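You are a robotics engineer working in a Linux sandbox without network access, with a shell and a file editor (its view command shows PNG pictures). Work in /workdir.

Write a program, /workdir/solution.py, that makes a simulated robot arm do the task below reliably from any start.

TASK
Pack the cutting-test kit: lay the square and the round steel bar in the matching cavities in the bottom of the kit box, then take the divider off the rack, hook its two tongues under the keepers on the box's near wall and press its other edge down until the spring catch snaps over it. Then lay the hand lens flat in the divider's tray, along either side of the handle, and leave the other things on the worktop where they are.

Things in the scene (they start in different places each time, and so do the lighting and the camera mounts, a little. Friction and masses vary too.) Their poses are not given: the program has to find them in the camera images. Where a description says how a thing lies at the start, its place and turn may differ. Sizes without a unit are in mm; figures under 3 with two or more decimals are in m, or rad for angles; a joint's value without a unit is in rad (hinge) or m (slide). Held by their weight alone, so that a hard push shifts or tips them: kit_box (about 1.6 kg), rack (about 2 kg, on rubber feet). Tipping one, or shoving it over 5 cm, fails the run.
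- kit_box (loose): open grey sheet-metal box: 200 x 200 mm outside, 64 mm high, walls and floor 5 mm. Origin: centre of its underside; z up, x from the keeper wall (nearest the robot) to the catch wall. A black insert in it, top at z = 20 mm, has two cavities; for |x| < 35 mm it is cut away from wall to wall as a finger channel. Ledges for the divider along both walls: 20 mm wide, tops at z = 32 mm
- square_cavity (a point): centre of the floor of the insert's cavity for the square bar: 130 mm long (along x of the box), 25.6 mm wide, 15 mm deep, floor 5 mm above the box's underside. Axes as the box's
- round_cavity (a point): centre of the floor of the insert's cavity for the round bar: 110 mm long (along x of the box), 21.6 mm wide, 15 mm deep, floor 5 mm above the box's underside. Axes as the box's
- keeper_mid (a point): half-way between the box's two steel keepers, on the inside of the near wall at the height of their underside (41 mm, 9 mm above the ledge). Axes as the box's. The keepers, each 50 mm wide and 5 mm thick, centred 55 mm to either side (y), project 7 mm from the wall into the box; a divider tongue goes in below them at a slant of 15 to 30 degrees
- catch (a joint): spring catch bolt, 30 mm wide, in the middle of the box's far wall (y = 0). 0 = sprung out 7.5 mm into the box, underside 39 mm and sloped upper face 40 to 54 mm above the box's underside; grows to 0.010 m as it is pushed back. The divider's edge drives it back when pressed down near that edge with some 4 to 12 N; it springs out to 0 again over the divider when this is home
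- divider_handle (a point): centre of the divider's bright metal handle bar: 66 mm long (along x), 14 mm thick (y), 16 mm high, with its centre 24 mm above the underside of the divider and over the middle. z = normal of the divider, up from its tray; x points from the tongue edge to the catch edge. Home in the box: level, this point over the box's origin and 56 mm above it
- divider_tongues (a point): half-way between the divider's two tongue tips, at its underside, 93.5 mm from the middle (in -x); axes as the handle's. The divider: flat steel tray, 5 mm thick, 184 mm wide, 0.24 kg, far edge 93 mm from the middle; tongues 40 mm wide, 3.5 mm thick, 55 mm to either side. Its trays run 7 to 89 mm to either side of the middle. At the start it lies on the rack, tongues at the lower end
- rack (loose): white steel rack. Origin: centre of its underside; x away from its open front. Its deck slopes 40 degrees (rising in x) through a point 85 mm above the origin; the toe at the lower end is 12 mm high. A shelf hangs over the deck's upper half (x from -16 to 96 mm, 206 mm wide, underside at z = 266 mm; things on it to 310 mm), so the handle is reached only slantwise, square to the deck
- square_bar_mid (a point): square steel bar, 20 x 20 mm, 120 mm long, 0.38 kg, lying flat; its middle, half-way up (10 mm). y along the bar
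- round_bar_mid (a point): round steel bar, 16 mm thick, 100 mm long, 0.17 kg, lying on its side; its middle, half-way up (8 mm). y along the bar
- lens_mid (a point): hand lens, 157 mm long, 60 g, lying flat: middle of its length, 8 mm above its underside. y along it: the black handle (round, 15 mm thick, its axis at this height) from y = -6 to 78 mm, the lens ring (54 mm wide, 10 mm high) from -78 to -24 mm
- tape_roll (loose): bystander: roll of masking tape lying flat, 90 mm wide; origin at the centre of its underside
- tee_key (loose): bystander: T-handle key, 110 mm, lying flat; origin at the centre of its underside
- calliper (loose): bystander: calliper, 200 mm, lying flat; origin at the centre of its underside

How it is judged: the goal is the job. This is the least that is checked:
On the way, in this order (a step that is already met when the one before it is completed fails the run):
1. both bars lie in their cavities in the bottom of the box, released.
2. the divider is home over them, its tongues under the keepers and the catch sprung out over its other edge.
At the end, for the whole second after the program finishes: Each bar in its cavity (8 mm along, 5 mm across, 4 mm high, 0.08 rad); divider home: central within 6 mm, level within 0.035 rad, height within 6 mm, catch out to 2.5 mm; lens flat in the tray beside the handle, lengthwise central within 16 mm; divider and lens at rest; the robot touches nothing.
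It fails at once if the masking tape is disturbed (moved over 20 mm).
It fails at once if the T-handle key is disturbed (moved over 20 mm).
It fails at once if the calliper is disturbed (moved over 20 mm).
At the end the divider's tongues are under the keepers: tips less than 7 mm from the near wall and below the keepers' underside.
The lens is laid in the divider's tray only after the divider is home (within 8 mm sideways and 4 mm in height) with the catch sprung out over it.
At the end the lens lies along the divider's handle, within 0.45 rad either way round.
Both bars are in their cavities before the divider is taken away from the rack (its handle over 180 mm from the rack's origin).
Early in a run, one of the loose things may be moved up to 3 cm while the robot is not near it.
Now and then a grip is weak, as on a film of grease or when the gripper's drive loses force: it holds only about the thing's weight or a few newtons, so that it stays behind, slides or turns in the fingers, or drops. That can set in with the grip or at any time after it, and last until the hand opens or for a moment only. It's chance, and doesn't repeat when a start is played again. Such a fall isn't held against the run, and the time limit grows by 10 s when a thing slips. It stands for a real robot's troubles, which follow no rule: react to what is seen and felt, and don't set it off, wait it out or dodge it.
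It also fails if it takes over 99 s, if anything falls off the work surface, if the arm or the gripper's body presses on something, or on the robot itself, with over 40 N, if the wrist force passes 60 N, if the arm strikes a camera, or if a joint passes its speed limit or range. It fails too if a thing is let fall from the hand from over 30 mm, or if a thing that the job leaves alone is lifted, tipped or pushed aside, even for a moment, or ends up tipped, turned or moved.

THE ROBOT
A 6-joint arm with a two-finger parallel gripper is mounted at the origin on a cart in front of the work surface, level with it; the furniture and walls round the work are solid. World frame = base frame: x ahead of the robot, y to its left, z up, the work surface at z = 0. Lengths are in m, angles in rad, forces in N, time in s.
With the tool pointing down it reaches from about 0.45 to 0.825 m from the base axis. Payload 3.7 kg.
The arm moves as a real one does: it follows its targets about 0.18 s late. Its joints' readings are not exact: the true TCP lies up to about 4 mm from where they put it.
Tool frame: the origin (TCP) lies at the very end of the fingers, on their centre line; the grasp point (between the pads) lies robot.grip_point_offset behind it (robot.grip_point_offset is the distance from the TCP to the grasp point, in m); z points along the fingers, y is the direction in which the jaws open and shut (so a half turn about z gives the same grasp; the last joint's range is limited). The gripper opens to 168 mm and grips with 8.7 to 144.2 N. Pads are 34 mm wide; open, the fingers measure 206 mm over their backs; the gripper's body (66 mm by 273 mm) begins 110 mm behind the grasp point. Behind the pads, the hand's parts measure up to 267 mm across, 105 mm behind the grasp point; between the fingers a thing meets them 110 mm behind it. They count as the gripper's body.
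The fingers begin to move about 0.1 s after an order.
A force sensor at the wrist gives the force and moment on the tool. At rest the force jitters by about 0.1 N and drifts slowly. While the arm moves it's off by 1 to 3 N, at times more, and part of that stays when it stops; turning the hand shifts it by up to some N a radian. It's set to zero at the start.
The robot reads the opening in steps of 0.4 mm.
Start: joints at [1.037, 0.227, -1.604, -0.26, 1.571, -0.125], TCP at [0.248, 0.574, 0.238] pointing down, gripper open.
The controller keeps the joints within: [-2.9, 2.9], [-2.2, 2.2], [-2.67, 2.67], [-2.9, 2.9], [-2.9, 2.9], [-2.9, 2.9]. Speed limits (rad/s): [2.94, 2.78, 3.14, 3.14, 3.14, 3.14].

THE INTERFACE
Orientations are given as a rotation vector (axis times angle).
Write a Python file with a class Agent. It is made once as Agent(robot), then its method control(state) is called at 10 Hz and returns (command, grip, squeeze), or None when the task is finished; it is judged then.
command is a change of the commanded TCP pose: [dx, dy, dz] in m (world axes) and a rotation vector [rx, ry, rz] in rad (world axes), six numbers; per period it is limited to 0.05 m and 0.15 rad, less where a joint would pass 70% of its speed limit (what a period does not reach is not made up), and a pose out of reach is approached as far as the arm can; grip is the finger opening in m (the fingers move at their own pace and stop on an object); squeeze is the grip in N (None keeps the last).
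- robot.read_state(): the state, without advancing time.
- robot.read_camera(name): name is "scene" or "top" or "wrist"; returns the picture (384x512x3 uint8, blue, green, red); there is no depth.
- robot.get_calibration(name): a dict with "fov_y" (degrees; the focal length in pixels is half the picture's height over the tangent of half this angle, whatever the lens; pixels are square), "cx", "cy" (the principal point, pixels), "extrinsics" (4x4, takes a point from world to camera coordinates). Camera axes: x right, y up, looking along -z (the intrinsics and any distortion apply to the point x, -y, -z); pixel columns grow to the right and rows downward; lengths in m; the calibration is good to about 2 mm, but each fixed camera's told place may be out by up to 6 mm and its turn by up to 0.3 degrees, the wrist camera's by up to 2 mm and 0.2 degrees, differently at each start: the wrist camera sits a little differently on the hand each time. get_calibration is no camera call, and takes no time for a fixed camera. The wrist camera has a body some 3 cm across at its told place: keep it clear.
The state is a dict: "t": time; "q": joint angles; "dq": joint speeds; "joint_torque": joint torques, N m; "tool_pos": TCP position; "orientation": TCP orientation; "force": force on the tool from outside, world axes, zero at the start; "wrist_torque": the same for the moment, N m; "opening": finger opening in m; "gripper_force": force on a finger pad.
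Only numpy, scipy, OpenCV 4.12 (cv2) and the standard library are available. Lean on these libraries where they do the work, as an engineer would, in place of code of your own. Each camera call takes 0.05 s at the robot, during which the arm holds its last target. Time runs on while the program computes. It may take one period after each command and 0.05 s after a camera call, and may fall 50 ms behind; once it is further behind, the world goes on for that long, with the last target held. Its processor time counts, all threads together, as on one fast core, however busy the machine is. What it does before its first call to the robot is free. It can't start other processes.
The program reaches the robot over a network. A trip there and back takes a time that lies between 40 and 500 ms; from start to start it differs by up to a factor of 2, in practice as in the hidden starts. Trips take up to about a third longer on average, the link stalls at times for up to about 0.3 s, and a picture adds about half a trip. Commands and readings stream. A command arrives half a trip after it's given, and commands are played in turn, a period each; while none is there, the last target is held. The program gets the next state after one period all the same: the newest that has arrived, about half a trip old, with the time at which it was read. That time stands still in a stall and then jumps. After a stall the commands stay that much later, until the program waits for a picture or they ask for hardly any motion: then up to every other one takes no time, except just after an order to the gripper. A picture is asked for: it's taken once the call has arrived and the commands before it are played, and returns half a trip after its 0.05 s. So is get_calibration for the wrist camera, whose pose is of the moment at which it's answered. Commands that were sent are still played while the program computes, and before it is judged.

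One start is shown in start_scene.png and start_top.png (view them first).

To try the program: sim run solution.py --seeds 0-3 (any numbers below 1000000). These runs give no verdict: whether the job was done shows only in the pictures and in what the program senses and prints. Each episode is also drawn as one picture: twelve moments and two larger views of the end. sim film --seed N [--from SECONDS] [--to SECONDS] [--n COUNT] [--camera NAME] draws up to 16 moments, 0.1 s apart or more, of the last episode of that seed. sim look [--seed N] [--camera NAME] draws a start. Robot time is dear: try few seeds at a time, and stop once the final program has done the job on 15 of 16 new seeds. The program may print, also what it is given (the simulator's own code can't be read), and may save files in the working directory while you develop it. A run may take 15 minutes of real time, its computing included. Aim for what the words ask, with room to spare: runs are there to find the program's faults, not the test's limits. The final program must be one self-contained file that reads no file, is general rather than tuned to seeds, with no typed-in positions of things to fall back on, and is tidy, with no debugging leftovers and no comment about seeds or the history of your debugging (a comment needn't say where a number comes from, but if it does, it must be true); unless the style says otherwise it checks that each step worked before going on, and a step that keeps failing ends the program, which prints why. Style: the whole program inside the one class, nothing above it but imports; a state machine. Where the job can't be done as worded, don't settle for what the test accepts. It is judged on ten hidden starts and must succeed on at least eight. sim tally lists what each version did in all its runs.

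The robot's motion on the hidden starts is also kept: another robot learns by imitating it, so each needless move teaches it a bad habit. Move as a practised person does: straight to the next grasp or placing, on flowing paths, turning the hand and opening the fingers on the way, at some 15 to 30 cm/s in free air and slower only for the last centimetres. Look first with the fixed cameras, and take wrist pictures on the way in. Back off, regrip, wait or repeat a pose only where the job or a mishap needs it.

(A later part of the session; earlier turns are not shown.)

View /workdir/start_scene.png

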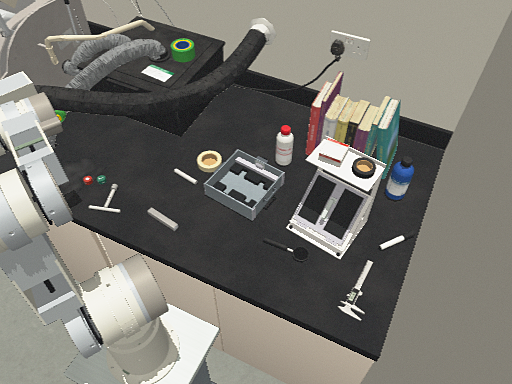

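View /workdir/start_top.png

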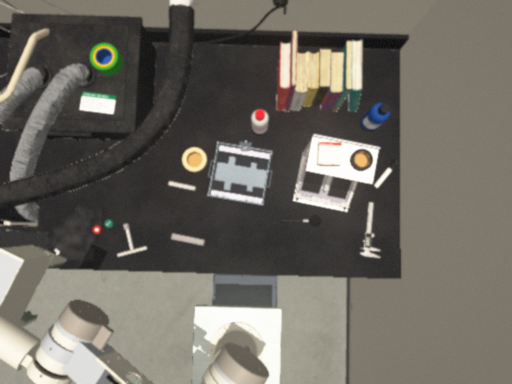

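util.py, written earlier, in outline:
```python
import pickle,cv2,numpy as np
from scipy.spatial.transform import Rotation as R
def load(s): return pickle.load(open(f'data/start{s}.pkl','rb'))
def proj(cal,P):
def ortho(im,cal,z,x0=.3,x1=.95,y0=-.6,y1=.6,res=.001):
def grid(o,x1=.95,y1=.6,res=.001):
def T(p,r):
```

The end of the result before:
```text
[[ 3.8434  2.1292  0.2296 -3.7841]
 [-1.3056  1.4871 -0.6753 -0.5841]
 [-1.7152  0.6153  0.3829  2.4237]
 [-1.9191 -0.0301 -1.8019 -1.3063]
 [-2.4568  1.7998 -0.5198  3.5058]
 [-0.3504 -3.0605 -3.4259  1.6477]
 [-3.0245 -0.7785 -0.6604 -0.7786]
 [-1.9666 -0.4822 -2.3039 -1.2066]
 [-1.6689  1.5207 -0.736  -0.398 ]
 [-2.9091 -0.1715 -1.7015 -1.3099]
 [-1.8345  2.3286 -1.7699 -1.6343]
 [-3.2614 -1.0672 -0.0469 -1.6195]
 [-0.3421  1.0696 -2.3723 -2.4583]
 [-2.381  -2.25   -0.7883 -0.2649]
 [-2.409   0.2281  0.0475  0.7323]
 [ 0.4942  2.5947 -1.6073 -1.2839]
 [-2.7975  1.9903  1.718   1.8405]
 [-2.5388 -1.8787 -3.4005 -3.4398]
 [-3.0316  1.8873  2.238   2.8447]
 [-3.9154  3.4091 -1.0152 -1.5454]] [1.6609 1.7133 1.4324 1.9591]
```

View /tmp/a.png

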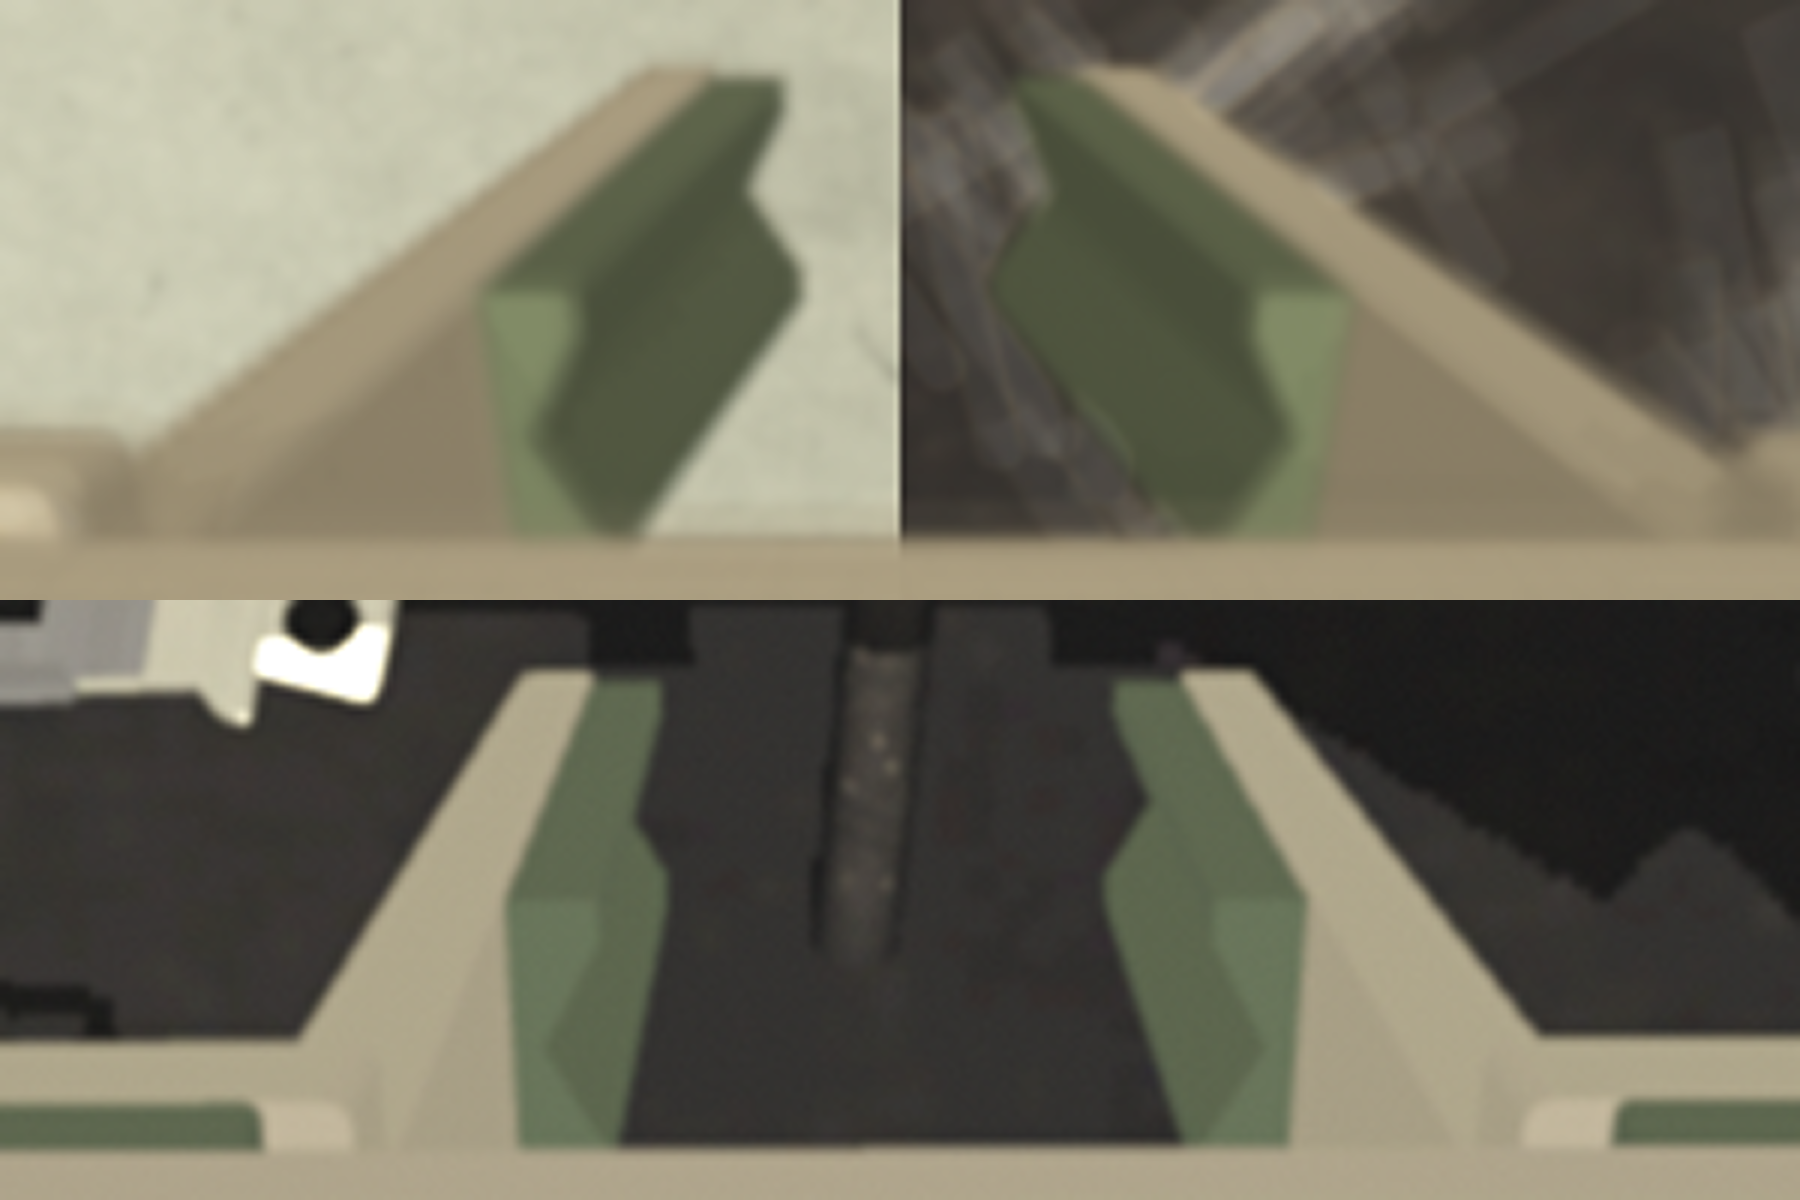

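```bash
cd /workdir; cat > vis.py <<'E'
from types import SimpleNamespace

import cv2
import numpy as np
from scipy.spatial.transform import Rotation


class Vis:
    @staticmethod
    def pose(x=0.0, y=0.0, z=0.0, yaw=0.0, tilt=0.0, roll=0.0):
        """4x4 frame; a positive tilt raises the frame's x axis."""
        m = np.eye(4)
        m[:3, :3] = Rotation.from_euler("ZYX", [yaw, -tilt, roll]).as_matrix()
        m[:3, 3] = x, y, z
        return m

    @staticmethod
    def coords(m):
        """The inverse of pose()."""
        return np.array([*m[:3, 3], np.arctan2(m[1, 0], m[0, 0]),
                         np.arcsin(np.clip(m[2, 0], -1, 1)), np.arctan2(m[2, 1], m[2, 2])])

    @staticmethod
    def apply(m, points):
        return points @ m[:3, :3].T + m[:3, 3]

    @staticmethod
    def edge(corners, heights, sign, step=6.0, weight=1.0):
        rows = []
        for a, b in zip(np.array(corners[:-1], float), np.array(corners[1:], float)):
            length = np.linalg.norm(b - a)
            n = max(2, round(length / step))
            for u in np.linspace(2 / length, 1 - 2 / length, n):
                profile = [[*(a + u * (b - a)), z] for z in np.linspace(heights[0], heights[-1], 9)]
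                rows.append((profile, [*(b - a) / length, 0], sign, weight))
        return rows

    @classmethod
    def rod(cls, x0, x1, radius, sign, step=6.0, weight=1.0):
        rows = []
        arc = np.linspace(-1.2, 1.2, 9)
        for side in (1, -1):
            for x in np.linspace(x0 + 2, x1 - 2, round((x1 - x0) / step)):
                profile = np.c_[np.full(9, x), side * radius * np.cos(arc), radius * np.sin(arc)]
                rows.append((profile, [-side, 0, 0], sign, weight))
        return rows

    @classmethod
    def ends(cls, x0, x1, half_width, half_height, sign, weight):
        heights = (-half_height, half_height)
        return (cls.edge([(x1, -half_width), (x1, half_width)], heights, sign, 3, weight)
                + cls.edge([(x0, half_width), (x0, -half_width)], heights, sign, 3, weight))

    @staticmethod
    def model(rows, level):
        profile, tangent, sign, weight = (np.array(c, float) for c in zip(*rows))
        return SimpleNamespace(profile=profile / 1000, tangent=tangent, sign=sign, weight=weight, level=level / 1000)

    def build_models(self):
        edge, rod, ends = self.edge, self.rod, self.ends
        insert = np.array([(35, 93), (35, 54.8), (65, 54.8), (65, 29.2), (35, 29.2), (35, -31.2),
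                           (55, -31.2), (55, -52.8), (35, -52.8), (35, -93)])
        rim = []
        for s in (1, -1):
            for line in ([(100, -78), (100, -28)], [(100, 28), (100, 78)], [(78, 100), (38, 100)], [(-38, 100), (-78, 100)]):
                rim += edge(s * np.array(line), (0, 64), 1, 8)
        box = (edge(insert, (5, 20), -1) + edge(insert[::-1] * (-1, 1), (5, 20), -1) + rim
               + edge([(75, 90), (75, -90)], (20, 32), 1, 10) + edge([(-75, -90), (-75, 90)], (20, 32), 1, 10))
        mats = []
        for y0, y1 in ((15.5, 83), (-83, -15.5)):
            mats += edge([(-67, y0), (83, y0), (83, y1), (-67, y1), (-67, y0)], (5.5,), -1, 7)
        shelf = edge([(-16, -103), (96, -103), (96, 103), (-16, 103), (-16, -103)], (266, 270), 1, 10)
        square = (edge([(-60, -10), (60, -10)], (-10, 10), 1) + edge([(60, 10), (-60, 10)], (-10, 10), 1)
                  + ends(-60, 60, 8, 10, 1, 3))
        round_ = rod(-50, 50, 8, 1) + ends(-50, 50, 5, 7.7, 1, 4)
        turn = np.linspace(-2.6, 2.6, 19)
        ring = edge(np.c_[52 + 26.5 * np.cos(turn), 26.5 * np.sin(turn)], (-2, 2), 0, 9, 0.5)
        lens = rod(6, 27, 5.2, 1, 3, 2) + ends(6, 27, 4, 4.5, 1, 2) + rod(-76, 2, 7.5, 0, 6, 0.5) + ring
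        self.models = dict(box=self.model(box, 18), divider=self.model(mats, 5.5), rack=self.model(shelf, 270),
                           square=self.model(square, 5), round=self.model(round_, 0), lens=self.model(lens, 0))

    @staticmethod
    def make_view(image, calibration, camera):
        return SimpleNamespace(
            image=image, grey=cv2.GaussianBlur(image.astype(np.float32).mean(2), (0, 0), 0.6),
            clear=np.ones(image.shape[:2], np.uint8), camera=camera,
            focal=image.shape[0] / 2 / np.tan(np.radians(calibration["fov_y"]) / 2),
            centre=np.array([calibration["cx"], calibration["cy"]]))

    def project(self, view, frame, points):
        p = self.apply(np.linalg.solve(view.camera, frame), points)
        return view.centre + view.focal * p[..., :2] * (1, -1) / np.maximum(-p[..., 2:], 0.01)

    @staticmethod
    def sample(image, pixels, mode=cv2.INTER_LINEAR):
        return cv2.remap(image, pixels.astype(np.float32), None, mode)

    def outline(self, view, model, frame):
        """The model's edge points as this view shows them, their pixels and their outward normals."""
        pixels = self.project(view, frame, model.profile)
        along = self.project(view, frame, model.profile[:, 4] + 0.001 * model.tangent) - pixels[:, 4]
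        normal = along[:, ::-1] * (-1, 1) / np.linalg.norm(along, axis=1, keepdims=True)
        pick = np.arange(len(normal)), np.einsum("nkd,nd->nk", pixels, normal).argmax(1)
        return model.profile[pick], pixels[pick], normal

    def search(self, view, model, frame, reach, yaws, cell, contrast=0.3, count=1):
        """Best matches (score, frame) of the model's edges, shifted and turned in the plane of the frame."""
        plane = frame @ self.pose(z=model.level)
        pad = int(np.linalg.norm(model.profile[..., :2], axis=2).max() * 1.3 / cell) + 2
        nx, ny = (int(r / cell) for r in reach)
        gx, gy = np.mgrid[-nx - pad:nx + pad + 1, -ny - pad:ny + pad + 1] * cell
        corners = np.array([[0, 0], [0, 50], [50, 50], [50, 0]], np.float32)
        spots = np.c_[(corners[:, ::-1] - (nx + pad, ny + pad)) * cell, np.zeros(4)]
        corners = corners + (ny + pad, nx + pad) - 25
        spots = np.c_[(corners[:, ::-1] - (nx + pad, ny + pad)) * cell, np.zeros(4)]
        warp = cv2.getPerspectiveTransform(corners.astype(np.float32), self.project(view, plane, spots).astype(np.float32))
        size = gx.shape[::-1]
        flat = cv2.warpPerspective(view.grey, warp, size, flags=cv2.INTER_LINEAR | cv2.WARP_INVERSE_MAP)
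        clear = cv2.warpPerspective(view.clear, warp, size, flags=cv2.INTER_NEAREST | cv2.WARP_INVERSE_MAP)
        flat = np.log(flat + 8)
        dx, dy = cv2.Sobel(flat, -1, 0, 1) / 4, cv2.Sobel(flat, -1, 1, 0) / 4
        size_ = np.hypot(dx, dy) + 1e-6
        hidden = cv2.erode(clear, None) == 0
        strength = size_ / (size_ + contrast)
        maps = []
        for a in np.arange(16) * np.pi / 8:
            agree = np.maximum(-(dx * np.float32(np.cos(a)) + dy * np.float32(np.sin(a))) / size_, 0)
            agree *= agree
            maps.append(np.where(hidden, np.float32(0.2), strength * agree * agree))
        if (model.sign == 0).any():
            maps += [np.maximum(maps[k], maps[k - 8]) for k in range(16)]
        eye = np.linalg.solve(plane, view.camera)[:3, 3]
        best = np.zeros((2 * nx + 1, 2 * ny + 1), np.float32)
        best_yaw = np.zeros_like(best)
        for yaw in yaws:
            turned = self.pose(yaw=yaw)
            points = self.apply(turned, self.outline(view, model, frame @ turned)[0]) - (0, 0, model.level)
            points = eye[:2] + (points[:, :2] - eye[:2]) * eye[2] / (eye[2] - points[:, 2:])
            cells = np.clip(np.rint(points / cell).astype(int) + pad, 0, 2 * pad)
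            facing = yaw + np.arctan2(-model.tangent[:, 0], model.tangent[:, 1]) + np.pi * (model.sign < 0)
            bins = np.rint(facing * 8 / np.pi).astype(int) % 16 + 16 * (model.sign == 0)
            score = np.zeros_like(best)
            for (i, j), k, w in zip(cells, bins, model.weight / model.weight.sum()):
                score = cv2.scaleAdd(maps[k][i:i + 2 * nx + 1, j:j + 2 * ny + 1], w, score)
            best_yaw[score > best] = yaw
            best = np.maximum(best, score)
        found = []
        for _ in range(count):
            _, top, _, (j, i) = cv2.minMaxLoc(best)
            found.append((top, frame @ self.pose((i - nx) * cell, (j - ny) * cell, 0, best_yaw[i, j])))
            cv2.circle(best, (j, i), int(0.03 / cell), 0, -1)
        return found

    def measure(self, view, model, frame, span):
        points, pixels, normal = self.outline(view, model, frame)
        steps = np.arange(-span - 1, span + 1.01, 0.5)
        line = pixels[:, None] + steps[:, None] * normal[:, None]
        seen = self.sample(view.clear, line[:, len(steps) // 2 - 4:len(steps) // 2 + 5], cv2.INTER_NEAREST).all(1)
        grey = self.sample(view.grey, line)
        drop = grey[:, :-2] - grey[:, 2:]
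        drop = np.where(model.sign[:, None] == 0, np.abs(drop), drop * model.sign[:, None])
        mid = drop[:, 1:-1]
        contrast = mid / (grey[:, 2:-2] + 10)
        peak = (mid >= drop[:, :-2]) & (mid > drop[:, 2:]) & (contrast > 0.04)
        peak &= self.sample(view.clear, line[:, 2:-2], cv2.INTER_NEAREST) > 0
        merit = np.where(peak, contrast / (np.abs(contrast) + 0.15) - 0.3 * (steps[2:-2] / span) ** 2, -9)
        rows, k = np.arange(len(points)), merit.argmax(1)
        a, b, c = drop[rows, k], drop[rows, k + 1], drop[rows, k + 2]
        offset = steps[k + 2] + 0.25 * (a - c) / np.minimum(a - 2 * b + c, -1e-6)
        found = seen & peak[rows, k]
        return points, pixels, normal, np.where(found, offset, 0), found, seen

    def fit(self, views, model, frame, spread, spans=(5, 3, 2, 2)):
        """Refine a frame on the edges. spread: prior deviations along and about its axes."""
        spread = np.array(spread, float)
        total = np.zeros(6)
        for span in spans:
            slopes, offsets, weights, visible = [], [], [], []
            for view in views:
                points, pixels, normal, offset, found, seen = self.measure(view, model, frame, span)
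                moved = self.project(view, frame, points[:, None] + 1e-5 * np.eye(3)) - pixels[:, None]
                slope = np.einsum("nkd,nd->nk", moved, normal) / 1e-5
                slopes.append(np.c_[slope, np.cross(points, slope)] * spread)
                offsets.append(offset)
                weights.append(model.weight * found)
                visible.append(model.weight * seen)
            slope, offset, weight, visible = map(np.concatenate, (slopes, offsets, weights, visible))
            step = np.zeros(6)
            for scale in (span, span / 2, span / 4, span / 4):
                w = weight / (1 + ((offset - slope @ step) / scale) ** 2) ** 2
                step = np.linalg.solve((slope.T * w) @ slope + np.eye(6), slope.T @ (w * offset) - total)
            total += step
            change = np.eye(4)
            change[:3, 3] = (step * spread)[:3]
            change[:3, :3] = Rotation.from_rotvec((step * spread)[3:]).as_matrix()
            frame = frame @ change
        support = weight[np.abs(offset - slope @ step) < 0.9].sum()
        return support / max(visible.sum(), 0.35 * model.weight.sum()), frame
E
cat >> util.py <<'E'
def draw(v,view,model,frame,o=None,k=3):
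    if o is None: o=cv2.resize((255*(view.image/255.)**.7).astype(np.uint8),None,fx=k,fy=k,interpolation=cv2.INTER_CUBIC)
    pts,px,n,off,found,seen=v.measure(view,model,frame,2)
    for p,f,s,e in zip(px,found,seen,off):
        cv2.circle(o,tuple(int(round(x)) for x in (p+.5)*k-.5),1,(255,0,0) if not s else (0,255,0) if f and abs(e)<.9 else (0,0,255),-1)
    return o
E
cat > t1.py <<'E'
from util import *
from vis import Vis
import time
cv2.setNumThreads(1)
v=Vis();v.build_models()
PL=[.02,.02,0,0,0,.2]
res={}
for s in range(20):
    d=load(s);top,sc=[v.make_view(d[c],d[c+'_cal'],np.linalg.inv(d[c+'_cal']['extrinsics'])) for c in('top','scene')]
    line=f'{s}'
    for name,z,yaws,con in (('box',0,np.arange(-.8,.81,.08),.3),('rack',0,np.arange(-.9,.91,.08),.3),('square',.01,np.arange(0,np.pi,.087),.5),('round',.008,np.arange(0,np.pi,.087),.5),('lens',.008,np.arange(0,2*np.pi,.087),.15)):
        t=time.time()
        view=sc if name=='lens' else top
        c=v.search(view,v.models[name],v.pose(.58,0,z),(.27,.55),yaws,.004 if name!='lens' else .003,con,3)
        t=time.time()-t
        q,f=v.fit([view],v.models[name],c[0][1],PL,(3,2,2))
        res[s,name]=f
        line+=f' | {name} {c[0][0]:.2f} {c[1][0]:.2f} q{q:.2f} {np.round(v.coords(f)[[0,1,3]],3)} {t*1000:.0f}'
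    print(line)
pickle.dump(res,open('data/coarse.pkl','wb'))
E
python3 t1.py
```

```text
0 | box 0.54 0.28 q0.96 [ 0.643 -0.031 -0.148] 46 | rack 0.49 0.41 q0.66 [ 0.615 -0.317 -0.264] 25 | square 0.52 0.52 q0.63 [ 0.506 -0.484  2.963] 28 | round 0.49 0.42 q1.00 [0.405 0.264 1.743] 25 | lens 0.52 0.50 q0.53 [ 0.474 -0.484  2.92 ] 126
1 | box 0.54 0.28 q0.95 [0.616 0.004 0.132] 41 | rack 0.52 0.40 q0.61 [ 0.657 -0.254 -0.197] 26 | square 0.54 0.51 q0.61 [ 0.491 -0.488 -0.039] 31 | round 0.53 0.52 q1.00 [0.494 0.202 1.468] 23 | lens 0.57 0.57 q0.72 [ 0.431 -0.5   -3.097] 103
2 | box 0.50 0.30 q0.88 [ 0.577  0.019 -0.124] 39 | rack 0.57 0.41 q0.50 [ 0.644 -0.251 -0.404] 25 | square 0.55 0.51 q0.71 [ 0.517 -0.498  3.092] 27 | round 0.53 0.52 q0.78 [ 0.645 -0.524  2.475] 23 | lens 0.58 0.56 q0.93 [ 0.455 -0.181 -1.427] 121
3 | box 0.48 0.26 q0.99 [ 0.588 -0.029  0.027] 39 | rack 0.53 0.40 q0.53 [ 0.599 -0.312 -0.432] 24 | square 0.50 0.47 q1.00 [0.473 0.243 1.99 ] 26 | round 0.54 0.43 q1.00 [0.569 0.285 1.459] 22 | lens 0.56 0.54 q0.71 [ 0.421 -0.203 -1.379] 110
4 | box 0.53 0.28 q0.99 [ 0.652  0.018 -0.131] 40 | rack 0.58 0.43 q0.59 [ 0.595 -0.322 -0.42 ] 25 | square 0.56 0.51 q0.50 [ 0.502 -0.502  2.81 ] 27 | round 0.51 0.45 q1.00 [0.546 0.306 1.514] 24 | lens 0.58 0.56 q0.54 [ 0.476 -0.503  2.868] 118
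5 | box 0.50 0.27 q0.96 [ 0.622  0.022 -0.069] 42 | rack 0.58 0.41 q0.67 [ 0.607 -0.308 -0.44 ] 23 | square 0.52 0.48 q1.00 [0.512 0.229 1.949] 23 | round 0.53 0.42 q1.00 [0.378 0.332 1.201] 22 | lens 0.57 0.54 q0.76 [0.385 0.352 1.2  ] 122
6 | box 0.50 0.26 q0.99 [ 0.582 -0.006 -0.033] 41 | rack 0.54 0.39 q0.55 [ 0.612 -0.264 -0.255] 25 | square 0.51 0.49 q1.00 [0.571 0.28  1.667] 24 | round 0.51 0.49 q1.00 [0.36  0.301 1.751] 22 | lens 0.53 0.52 q0.67 [ 0.471 -0.508  2.904] 116
7 | box 0.54 0.28 q1.00 [ 0.577  0.042 -0.08 ] 41 | rack 0.58 0.42 q0.69 [ 0.651 -0.292 -0.046] 25 | square 0.56 0.53 q0.70 [ 0.515 -0.502  3.133] 28 | round 0.52 0.51 q1.00 [0.553 0.248 1.803] 24 | lens 0.61 0.61 q0.51 [ 0.478 -0.509 -3.11 ] 129
8 | box 0.53 0.27 q0.98 [0.624 0.045 0.082] 41 | rack 0.56 0.39 q0.58 [ 0.602 -0.332 -0.407] 25 | square 0.54 0.51 q0.50 [ 0.506 -0.523  3.042] 26 | round 0.53 0.45 q1.00 [0.552 0.25  1.528] 22 | lens 0.54 0.54 q0.50 [ 0.492 -0.528  3.085] 127
9 | box 0.52 0.27 q0.87 [ 0.647 -0.029  0.077] 41 | rack 0.54 0.41 q0.67 [ 0.653 -0.276 -0.071] 26 | square 0.54 0.52 q0.46 [ 0.569 -0.531  2.799] 28 | round 0.56 0.52 q1.00 [0.46  0.252 1.564] 23 | lens 0.57 0.57 q0.55 [ 0.583 -0.539 -0.308] 113
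10 | box 0.51 0.27 q0.96 [ 0.667  0.039 -0.109] 42 | rack 0.50 0.39 q0.64 [ 0.635 -0.327 -0.199] 25 | square 0.51 0.50 q0.50 [ 0.526 -0.517  2.991] 28 | round 0.51 0.43 q1.00 [0.544 0.253 1.924] 25 | lens 0.55 0.54 q0.51 [ 0.501 -0.522  3.028] 118
11 | box 0.53 0.28 q0.89 [ 0.601 -0.023 -0.147] 41 | rack 0.48 0.41 q0.52 [ 0.56  -0.324 -0.549] 25 | square 0.52 0.47 q1.00 [0.484 0.26  1.729] 26 | round 0.50 0.43 q1.00 [0.542 0.205 1.641] 23 | lens 0.54 0.53 q0.65 [ 0.378 -0.255 -1.585] 107
12 | box 0.53 0.28 q1.00 [ 0.571  0.073 -0.102] 41 | rack 0.52 0.42 q0.66 [ 0.612 -0.318 -0.338] 25 | square 0.53 0.50 q0.49 [ 0.494 -0.487  0.101] 28 | round 0.49 0.43 q1.00 [0.438 0.266 1.367] 24 | lens 0.58 0.53 q0.77 [ 0.432 -0.503 -3.082] 130
13 | box 0.51 0.27 q0.99 [ 0.58   0.034 -0.075] 41 | rack 0.54 0.39 q0.64 [ 0.666 -0.229 -0.337] 25 | square 0.50 0.50 q1.00 [0.508 0.243 1.647] 29 | round 0.53 0.50 q1.00 [0.387 0.257 1.603] 24 | lens 0.57 0.54 q0.82 [ 0.47  -0.175 -1.189] 128
14 | box 0.54 0.27 q0.98 [0.628 0.052 0.112] 42 | rack 0.52 0.40 q0.45 [ 0.59  -0.234 -0.094] 24 | square 0.55 0.51 q0.70 [ 0.511 -0.511  3.141] 27 | round 0.52 0.52 q0.78 [ 0.64  -0.52   2.459] 24 | lens 0.58 0.58 q0.75 [ 0.446 -0.507  3.047] 114
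15 | box 0.47 0.26 q0.98 [ 0.537  0.063 -0.136] 42 | rack 0.56 0.37 q0.66 [ 0.626 -0.301 -0.336] 26 | square 0.53 0.51 q1.00 [0.388 0.296 1.902] 27 | round 0.51 0.47 q1.00 [0.6   0.272 2.09 ] 23 | lens 0.56 0.56 q0.75 [ 0.439 -0.516  2.953] 112
16 | box 0.52 0.28 q0.97 [ 0.639 -0.009 -0.05 ] 45 | rack 0.57 0.41 q0.61 [ 0.655 -0.298 -0.008] 24 | square 0.53 0.50 q0.70 [ 0.517 -0.503  0.033] 27 | round 0.52 0.51 q1.00 [0.38  0.221 1.255] 24 | lens 0.57 0.57 q0.75 [ 0.455 -0.499 -3.12 ] 125
17 | box 0.53 0.27 q0.98 [ 0.623 -0.001 -0.038] 42 | rack 0.54 0.42 q0.66 [ 0.587 -0.287 -0.135] 25 | square 0.53 0.51 q0.49 [ 0.501 -0.517  2.807] 27 | round 0.49 0.46 q1.00 [0.526 0.275 1.367] 22 | lens 0.57 0.56 q0.54 [ 0.487 -0.512  2.767] 128
18 | box 0.51 0.27 q1.00 [ 0.563  0.009 -0.123] 47 | rack 0.55 0.39 q0.59 [ 0.611 -0.324 -0.38 ] 26 | square 0.48 0.46 q1.00 [0.441 0.304 1.32 ] 28 | round 0.48 0.42 q1.00 [0.5   0.222 1.758] 24 | lens 0.53 0.53 q0.95 [ 0.408 -0.141 -1.051] 133
19 | box 0.51 0.26 q0.99 [ 0.611  0.032 -0.131] 44 | rack 0.56 0.40 q0.66 [ 0.56  -0.277 -0.354] 24 | square 0.50 0.46 q1.00 [0.437 0.271 1.686] 27 | round 0.51 0.48 q1.00 [0.588 0.264 1.992] 24 | lens 0.55 0.54 q0.54 [ 0.459 -0.475 -2.913] 120
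```

```bash
cd /workdir; cat > t2.py <<'E'
from util import *
from vis import Vis
v=Vis();v.build_models()
res=pickle.load(open('data/coarse.pkl','rb'))
P,L=pickle.load(open('data/tour0.pkl','rb'))
V=[v.make_view(p['im'],p['cal'],np.linalg.inv(p['cal']['extrinsics'])) for p in P]
for i,p in enumerate(P):
    if p['cam']=='wrist': V[i].clear[272:]=0
    print(i,p['name'],p['cam'])
for i in (6,7,10):
    f=res[0,'box'];s,f=v.search(V[i],v.models['box'],f,(.04,.04),np.arange(-.1,.11,.05),.003)[0]
    q,f=v.fit([V[i]],v.models['box'],f,[.01,.01,.005,0,0,.1]);print(s,q,v.coords(f))
o=draw(v,V[6],v.models['box'],f)
for i in (13,11):
    f=res[0,'rack']@v.pose(z=.085,tilt=np.radians(40))@v.pose(x=-.01);s,f=v.search(V[i],v.models['divider'],f,(.04,.04),np.arange(-.1,.11,.05),.003)[0]
    q,f=v.fit([V[i]],v.models['divider'],f,[.01,.01,.01,.05,.05,.1]);print(s,q,v.coords(f))
    q,r=v.fit([V[i]],v.models['rack'],res[0,'rack'],[.01,.01,.0,.0,.0,.1],(12,6,3,2));print(q,v.coords(r),v.coords(np.linalg.inv(r@v.pose(z=.085,tilt=np.radians(40)))@f))
o2=draw(v,V[11],v.models['divider'],f);draw(v,V[11],v.models['rack'],r,o2)
d=load(0);top,sc=[v.make_view(d[c],d[c+'_cal'],np.linalg.inv(d[c+'_cal']['extrinsics'])) for c in('top','scene')]
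o3=draw(v,top,v.models['rack'],res[0,'rack'],k=6)[600:1400,1500:2600]
def wire(i,k=5):
    o=cv2.resize(P[i]['im'],None,fx=k,fy=k,interpolation=cv2.INTER_CUBIC)
    M=T(P[i]['b']['tool_pos'],R.from_rotvec(P[i]['b']['orientation']))
    for z,c in ((-.1215,(0,0,255)),(-.2,(0,255,0)),(-.25,(255,0,0))):
        px=v.project(V[i],M,np.array([[.033,.1365,z],[.033,-.1365,z],[-.033,-.1365,z],[-.033,.1365,z]]))
        cv2.polylines(o,[np.int32(px*k+k/2)],True,c)
    return o
cv2.imwrite('/tmp/a.png',np.vstack([o[100:900,200:1300],o2[:800,200:1300],o3]))
cv2.imwrite('/tmp/b.png',np.hstack([wire(8)[300:1300,900:1800],wire(17)[600:1600,1100:2000]]))
E
python3 t2.py
```

View /tmp/a.png

View /tmp/b.png

```text
0 round wrist
1 round2 wrist
2 round2 scene
3 square wrist
4 moving wrist
5 moving wrist
6 box wrist
7 box2 wrist
8 box2 scene
9 box2 top
10 box3 wrist
11 rack wrist
12 rack scene
13 rack2 wrist
14 rack2 scene
15 lens wrist
16 lens2 wrist
17 lens2 scene
18 lens2 top
0.5967184901237488 0.7901234567901234 [ 0.6423 -0.0173 -0.002  -0.1405  0.      0.    ]
0.49643823504447937 0.6594202898550725 [ 0.6428 -0.0175 -0.0027 -0.1396  0.      0.    ]
0.5388785600662231 0.7051282051282052 [ 0.6429 -0.0178 -0.002  -0.1403  0.      0.    ]
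0.6350019574165344 0.8225806451612904 [ 0.6092 -0.3122  0.0797 -0.2559  0.6906  0.0023]
0.8 [ 0.6107 -0.3125  0.     -0.2558  0.      0.    ] [-0.0045 -0.0001 -0.003  -0.0001 -0.0075  0.0022]
0.6665003299713135 0.8870967741935484 [ 0.6094 -0.3123  0.0797 -0.2552  0.6967 -0.0004]
0.484375 [ 0.61   -0.314   0.     -0.2555  0.      0.    ] [-0.0042  0.0014 -0.0034  0.0003 -0.0015 -0.0002]
```

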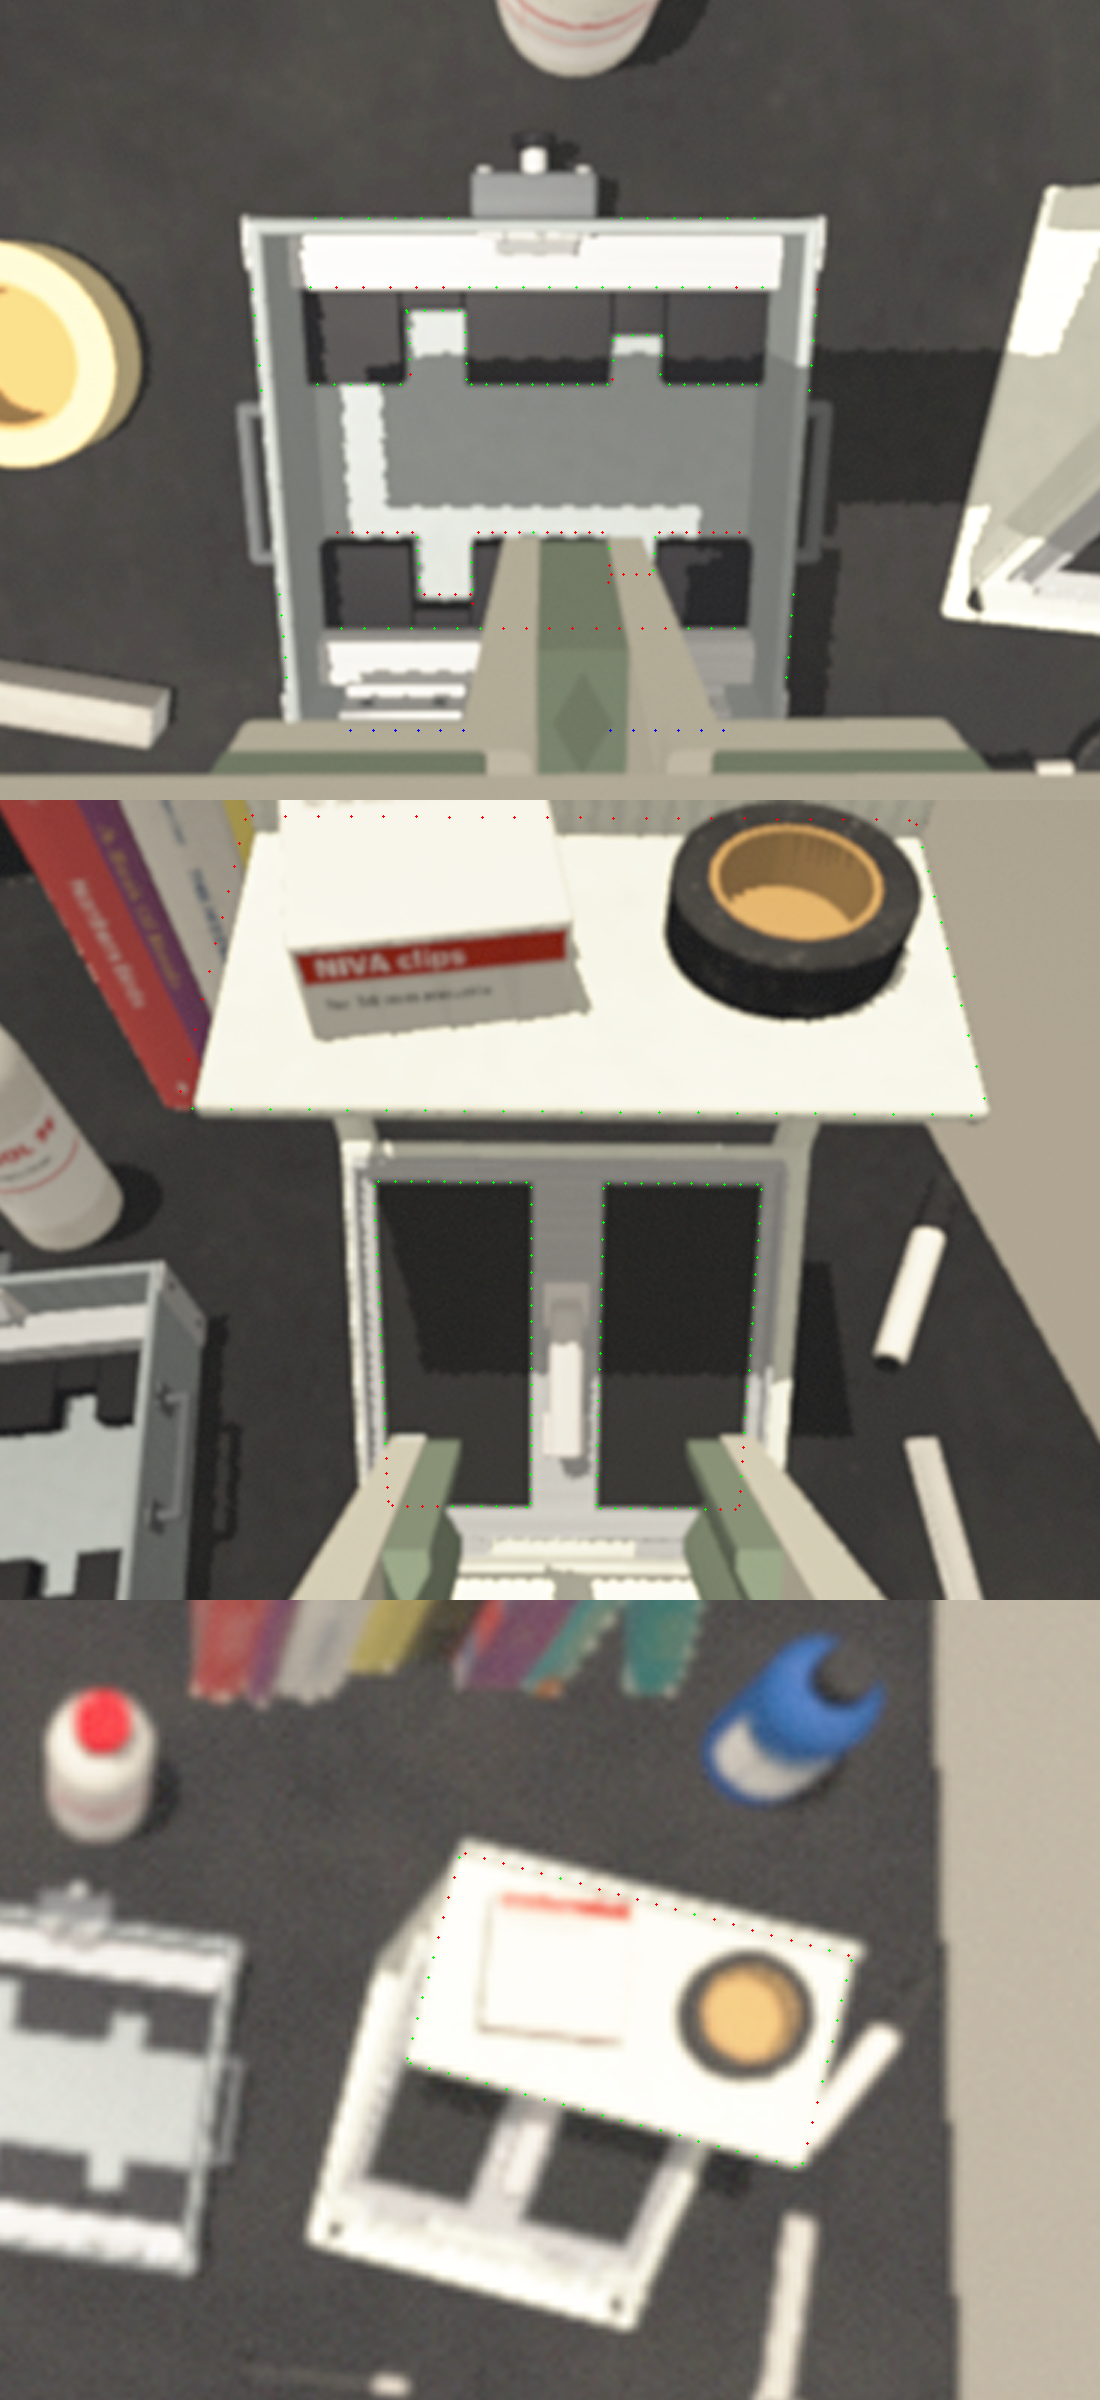

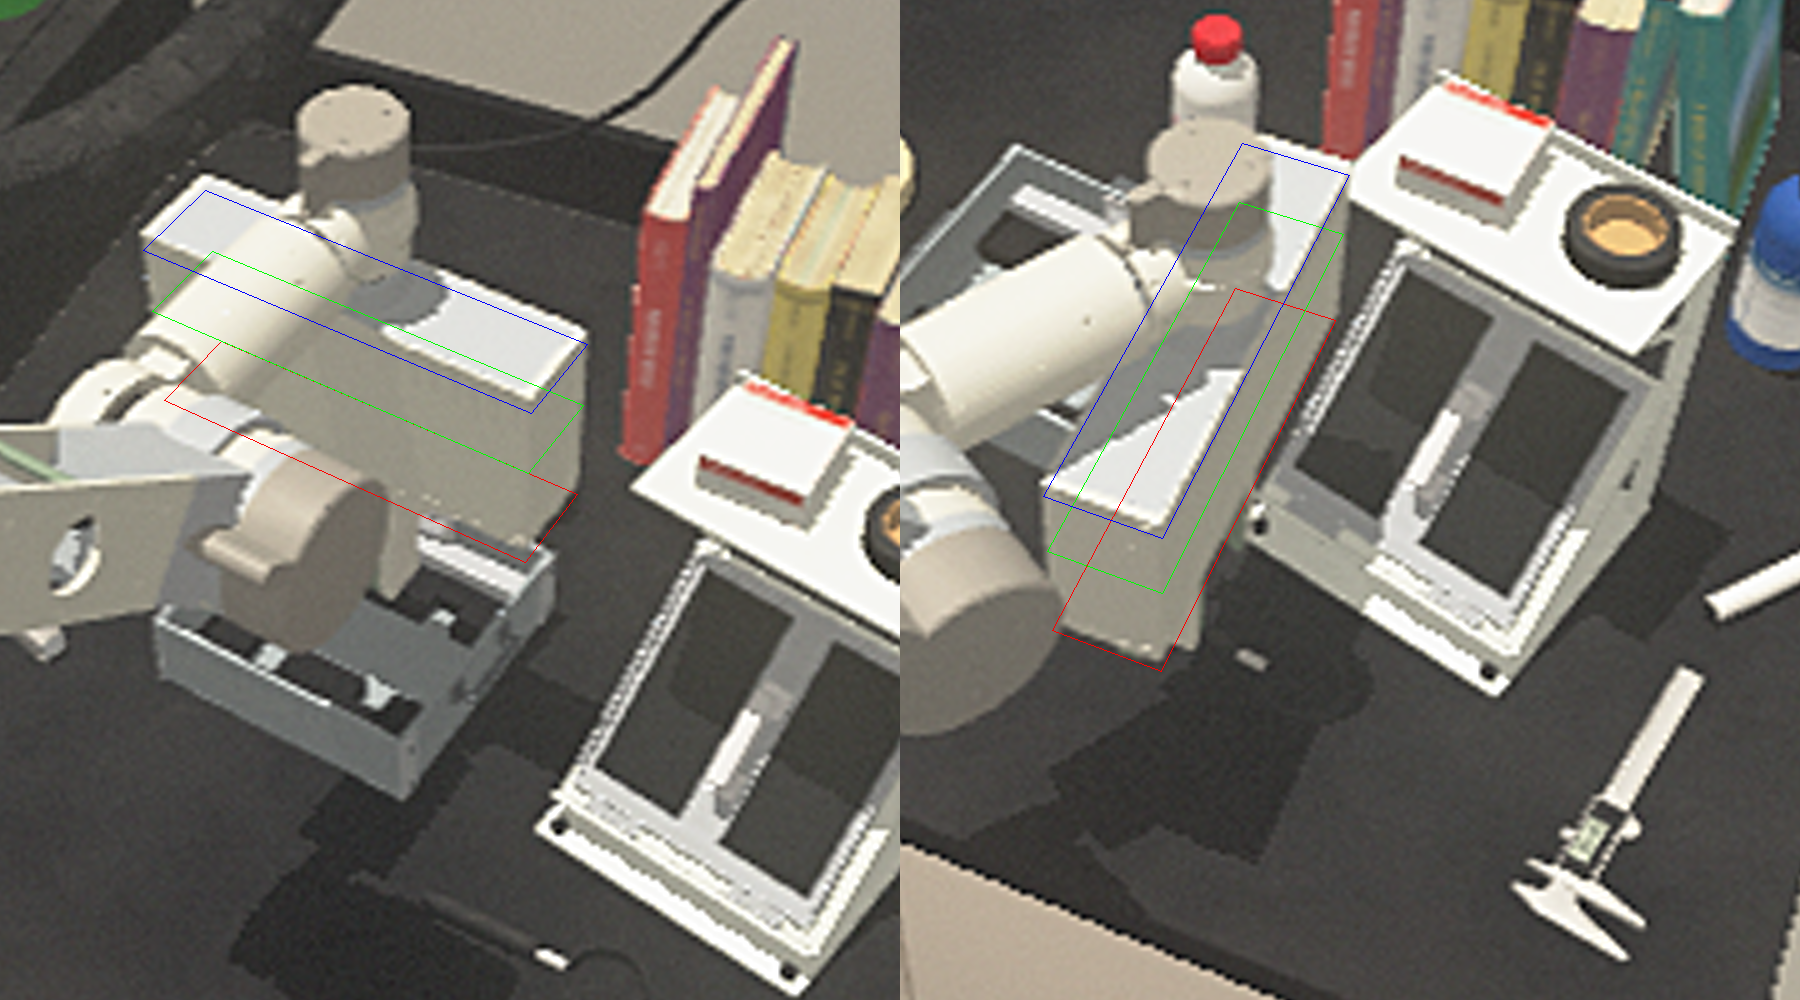

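```bash
cd /workdir; cat > t3.py <<'E'
from util import *
from vis import Vis
v=Vis();v.build_models()
res=pickle.load(open('data/coarse.pkl','rb'))
P,L=pickle.load(open('data/tour0.pkl','rb'))
V=[v.make_view(p['im'],p['cal'],np.linalg.inv(p['cal']['extrinsics'])) for p in P]
d=load(0);top,sc=[v.make_view(d[c],d[c+'_cal'],np.linalg.inv(d[c+'_cal']['extrinsics'])) for c in('top','scene')]
for w in (top,V[18],sc,V[2]):
    s,f=v.search(w,v.models['box'],res[0,'box'],(.04,.04),np.arange(-.1,.11,.05),.003)[0]
    q,f=v.fit([w],v.models['box'],f,[.01,.01,.0,0,0,.1],(2,2,2));print(s,q,v.coords(f))
m=v.models['box']
for i in (6,7,10):
    w=V[i];w.clear[272:]=0
    f=v.pose(.6425,-.0175,-.002,-.14);q,f=v.fit([w],m,f,[.01,.01,.005,0,0,.1])
    pts,px,n,off,found,seen=v.measure(w,m,f,4)
    key=[(tuple(t[:2].round()),round(1000*(p[0] if abs(t[1])>.5 else p[1])),round(p[2]*1000)) for p,t in zip(pts,m.tangent)]
    print(i,[(k[1:],'x' if abs(k[0][1])>.5 else 'y',round(float(np.median(off[[j for j in range(len(key)) if key[j]==k and found[j]]])),1)) for k in dict.fromkeys(key) if any(key[j]==k and found[j] for j in range(len(key)))])
def gap(hand,rack):
    g=np.mgrid[-.033:.0331:.011,-.1365:.137:.0105,.1215:.261:.01].reshape(3,-1).T
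    p=v.apply(np.linalg.inv(rack)@hand,g)
    sh=np.linalg.norm(np.maximum(np.abs(p-(.04,0,.288))-(.056,.103,.022),0),axis=1).min()
    p=v.apply(np.linalg.inv(v.pose(z=.085,tilt=.698)),p)
    de=np.linalg.norm(np.maximum(np.abs(p-(-.005,0,-.04))-(.105,.103,.052),0),axis=1).min()
    return round(sh*1000),round(de*1000)
for s in range(20):
    b,r=res[s,'box'],res[s,'rack']
    print(s,'round',gap(b@v.pose(0,-.042,.008),r),gap(b@v.pose(0,-.042,.008,0,.3),r),'div',gap(b@v.pose(0,0,.046),r),v.coords(np.linalg.inv(b)@r)[[0,1,3]])
E
python3 t3.py
```

```text
0.5359974503517151 0.9540229885057471 [ 0.6431 -0.0313  0.     -0.1485  0.      0.    ]
0.5307948589324951 0.9770114942528736 [ 0.6527 -0.0182  0.     -0.1483  0.      0.    ]
0.5145794749259949 0.8620689655172413 [ 0.6365 -0.0305  0.     -0.1504  0.      0.    ]
0.5149686932563782 0.8735632183908046 [ 0.6365 -0.0305  0.     -0.1512  0.      0.    ]
6 [((35, 20), 'x', -0.1), ((55, 5), 'y', 0.4), ((65, 20), 'x', -0.5), ((29, 20), 'y', -0.1), ((-31, 20), 'y', 0.6), ((55, 20), 'x', -0.3), ((-53, 5), 'y', -0.4), ((-35, 5), 'x', -0.8), ((-65, 5), 'x', -1.0), ((100, 64), 'x', 0.1), ((100, 64), 'y', 0.2), ((-100, 64), 'y', -0.3), ((75, 32), 'x', 0.3), ((-75, 20), 'x', 0.1)]
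7 [((35, 20), 'x', -0.1), ((55, 5), 'y', 0.1), ((65, 20), 'x', -0.0), ((29, 20), 'y', -0.3), ((-31, 20), 'y', -0.7), ((55, 20), 'x', -0.1), ((-53, 5), 'y', -0.6), ((-35, 5), 'x', -1.7), ((-65, 5), 'x', -1.5), ((100, 64), 'x', 0.1), ((100, 64), 'y', 0.0), ((-100, 64), 'y', -0.0), ((75, 32), 'x', 0.6)]
10 [((35, 20), 'x', -0.2), ((55, 5), 'y', 0.6), ((65, 20), 'x', -0.4), ((29, 5), 'y', -0.2), ((-31, 20), 'y', -0.6), ((55, 20), 'x', -0.4), ((-53, 5), 'y', -0.6), ((-35, 5), 'x', -1.0), ((-55, 5), 'x', -0.6), ((-65, 5), 'x', -1.2), ((100, 64), 'x', 0.1), ((100, 64), 'y', -0.1), ((-100, 64), 'y', -0.8), ((75, 32), 'x', 0.3), ((-75, 20), 'x', -0.3)]
0 round (8, 19) (53, 45) div (46, 70) [ 0.0141 -0.287  -0.1151]
1 round (6, 24) (58, 50) div (23, 66) [ 0.007  -0.2616 -0.3292]
2 round (70, 77) (139, 104) div (82, 114) [ 0.0994 -0.259  -0.2803]
3 round (8, 35) (71, 59) div (47, 86) [ 0.0027 -0.2833 -0.4592]
4 round (64, 73) (78, 78) div (105, 126) [-0.0112 -0.345  -0.2886]
5 round (50, 64) (88, 76) div (92, 119) [ 0.0074 -0.3303 -0.3712]
6 round (10, 37) (80, 64) div (21, 73) [ 0.0393 -0.2564 -0.2221]
7 round (67, 79) (129, 102) div (101, 128) [ 0.1006 -0.3276  0.0339]
8 round (96, 105) (99, 99) div (138, 160) [-0.0528 -0.3731 -0.4893]
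9 round (6, 0) (25, 26) div (6, 35) [-0.0132 -0.2468 -0.1482]
10 round (85, 89) (96, 95) div (127, 138) [ 0.0081 -0.3675 -0.0903]
11 round (25, 44) (76, 63) div (66, 98) [ 0.0046 -0.3037 -0.4013]
12 round (117, 120) (164, 134) div (155, 174) [ 0.0806 -0.3847 -0.2366]
13 round (75, 80) (144, 107) div (85, 116) [ 0.1058 -0.2566 -0.2611]
14 round (7, 8) (8, 7) div (45, 57) [-0.0696 -0.2795 -0.2056]
15 round (128, 118) (191, 141) div (154, 167) [ 0.1374 -0.349  -0.2002]
16 round (9, 19) (53, 46) div (49, 67) [ 0.0304 -0.2884  0.042 ]
17 round (8, 9) (15, 20) div (46, 57) [-0.0244 -0.2869 -0.0968]
18 round (80, 84) (145, 108) div (108, 134) [ 0.0891 -0.325  -0.257 ]
19 round (32, 41) (50, 50) div (73, 93) [-0.0109 -0.3134 -0.223 ]
```

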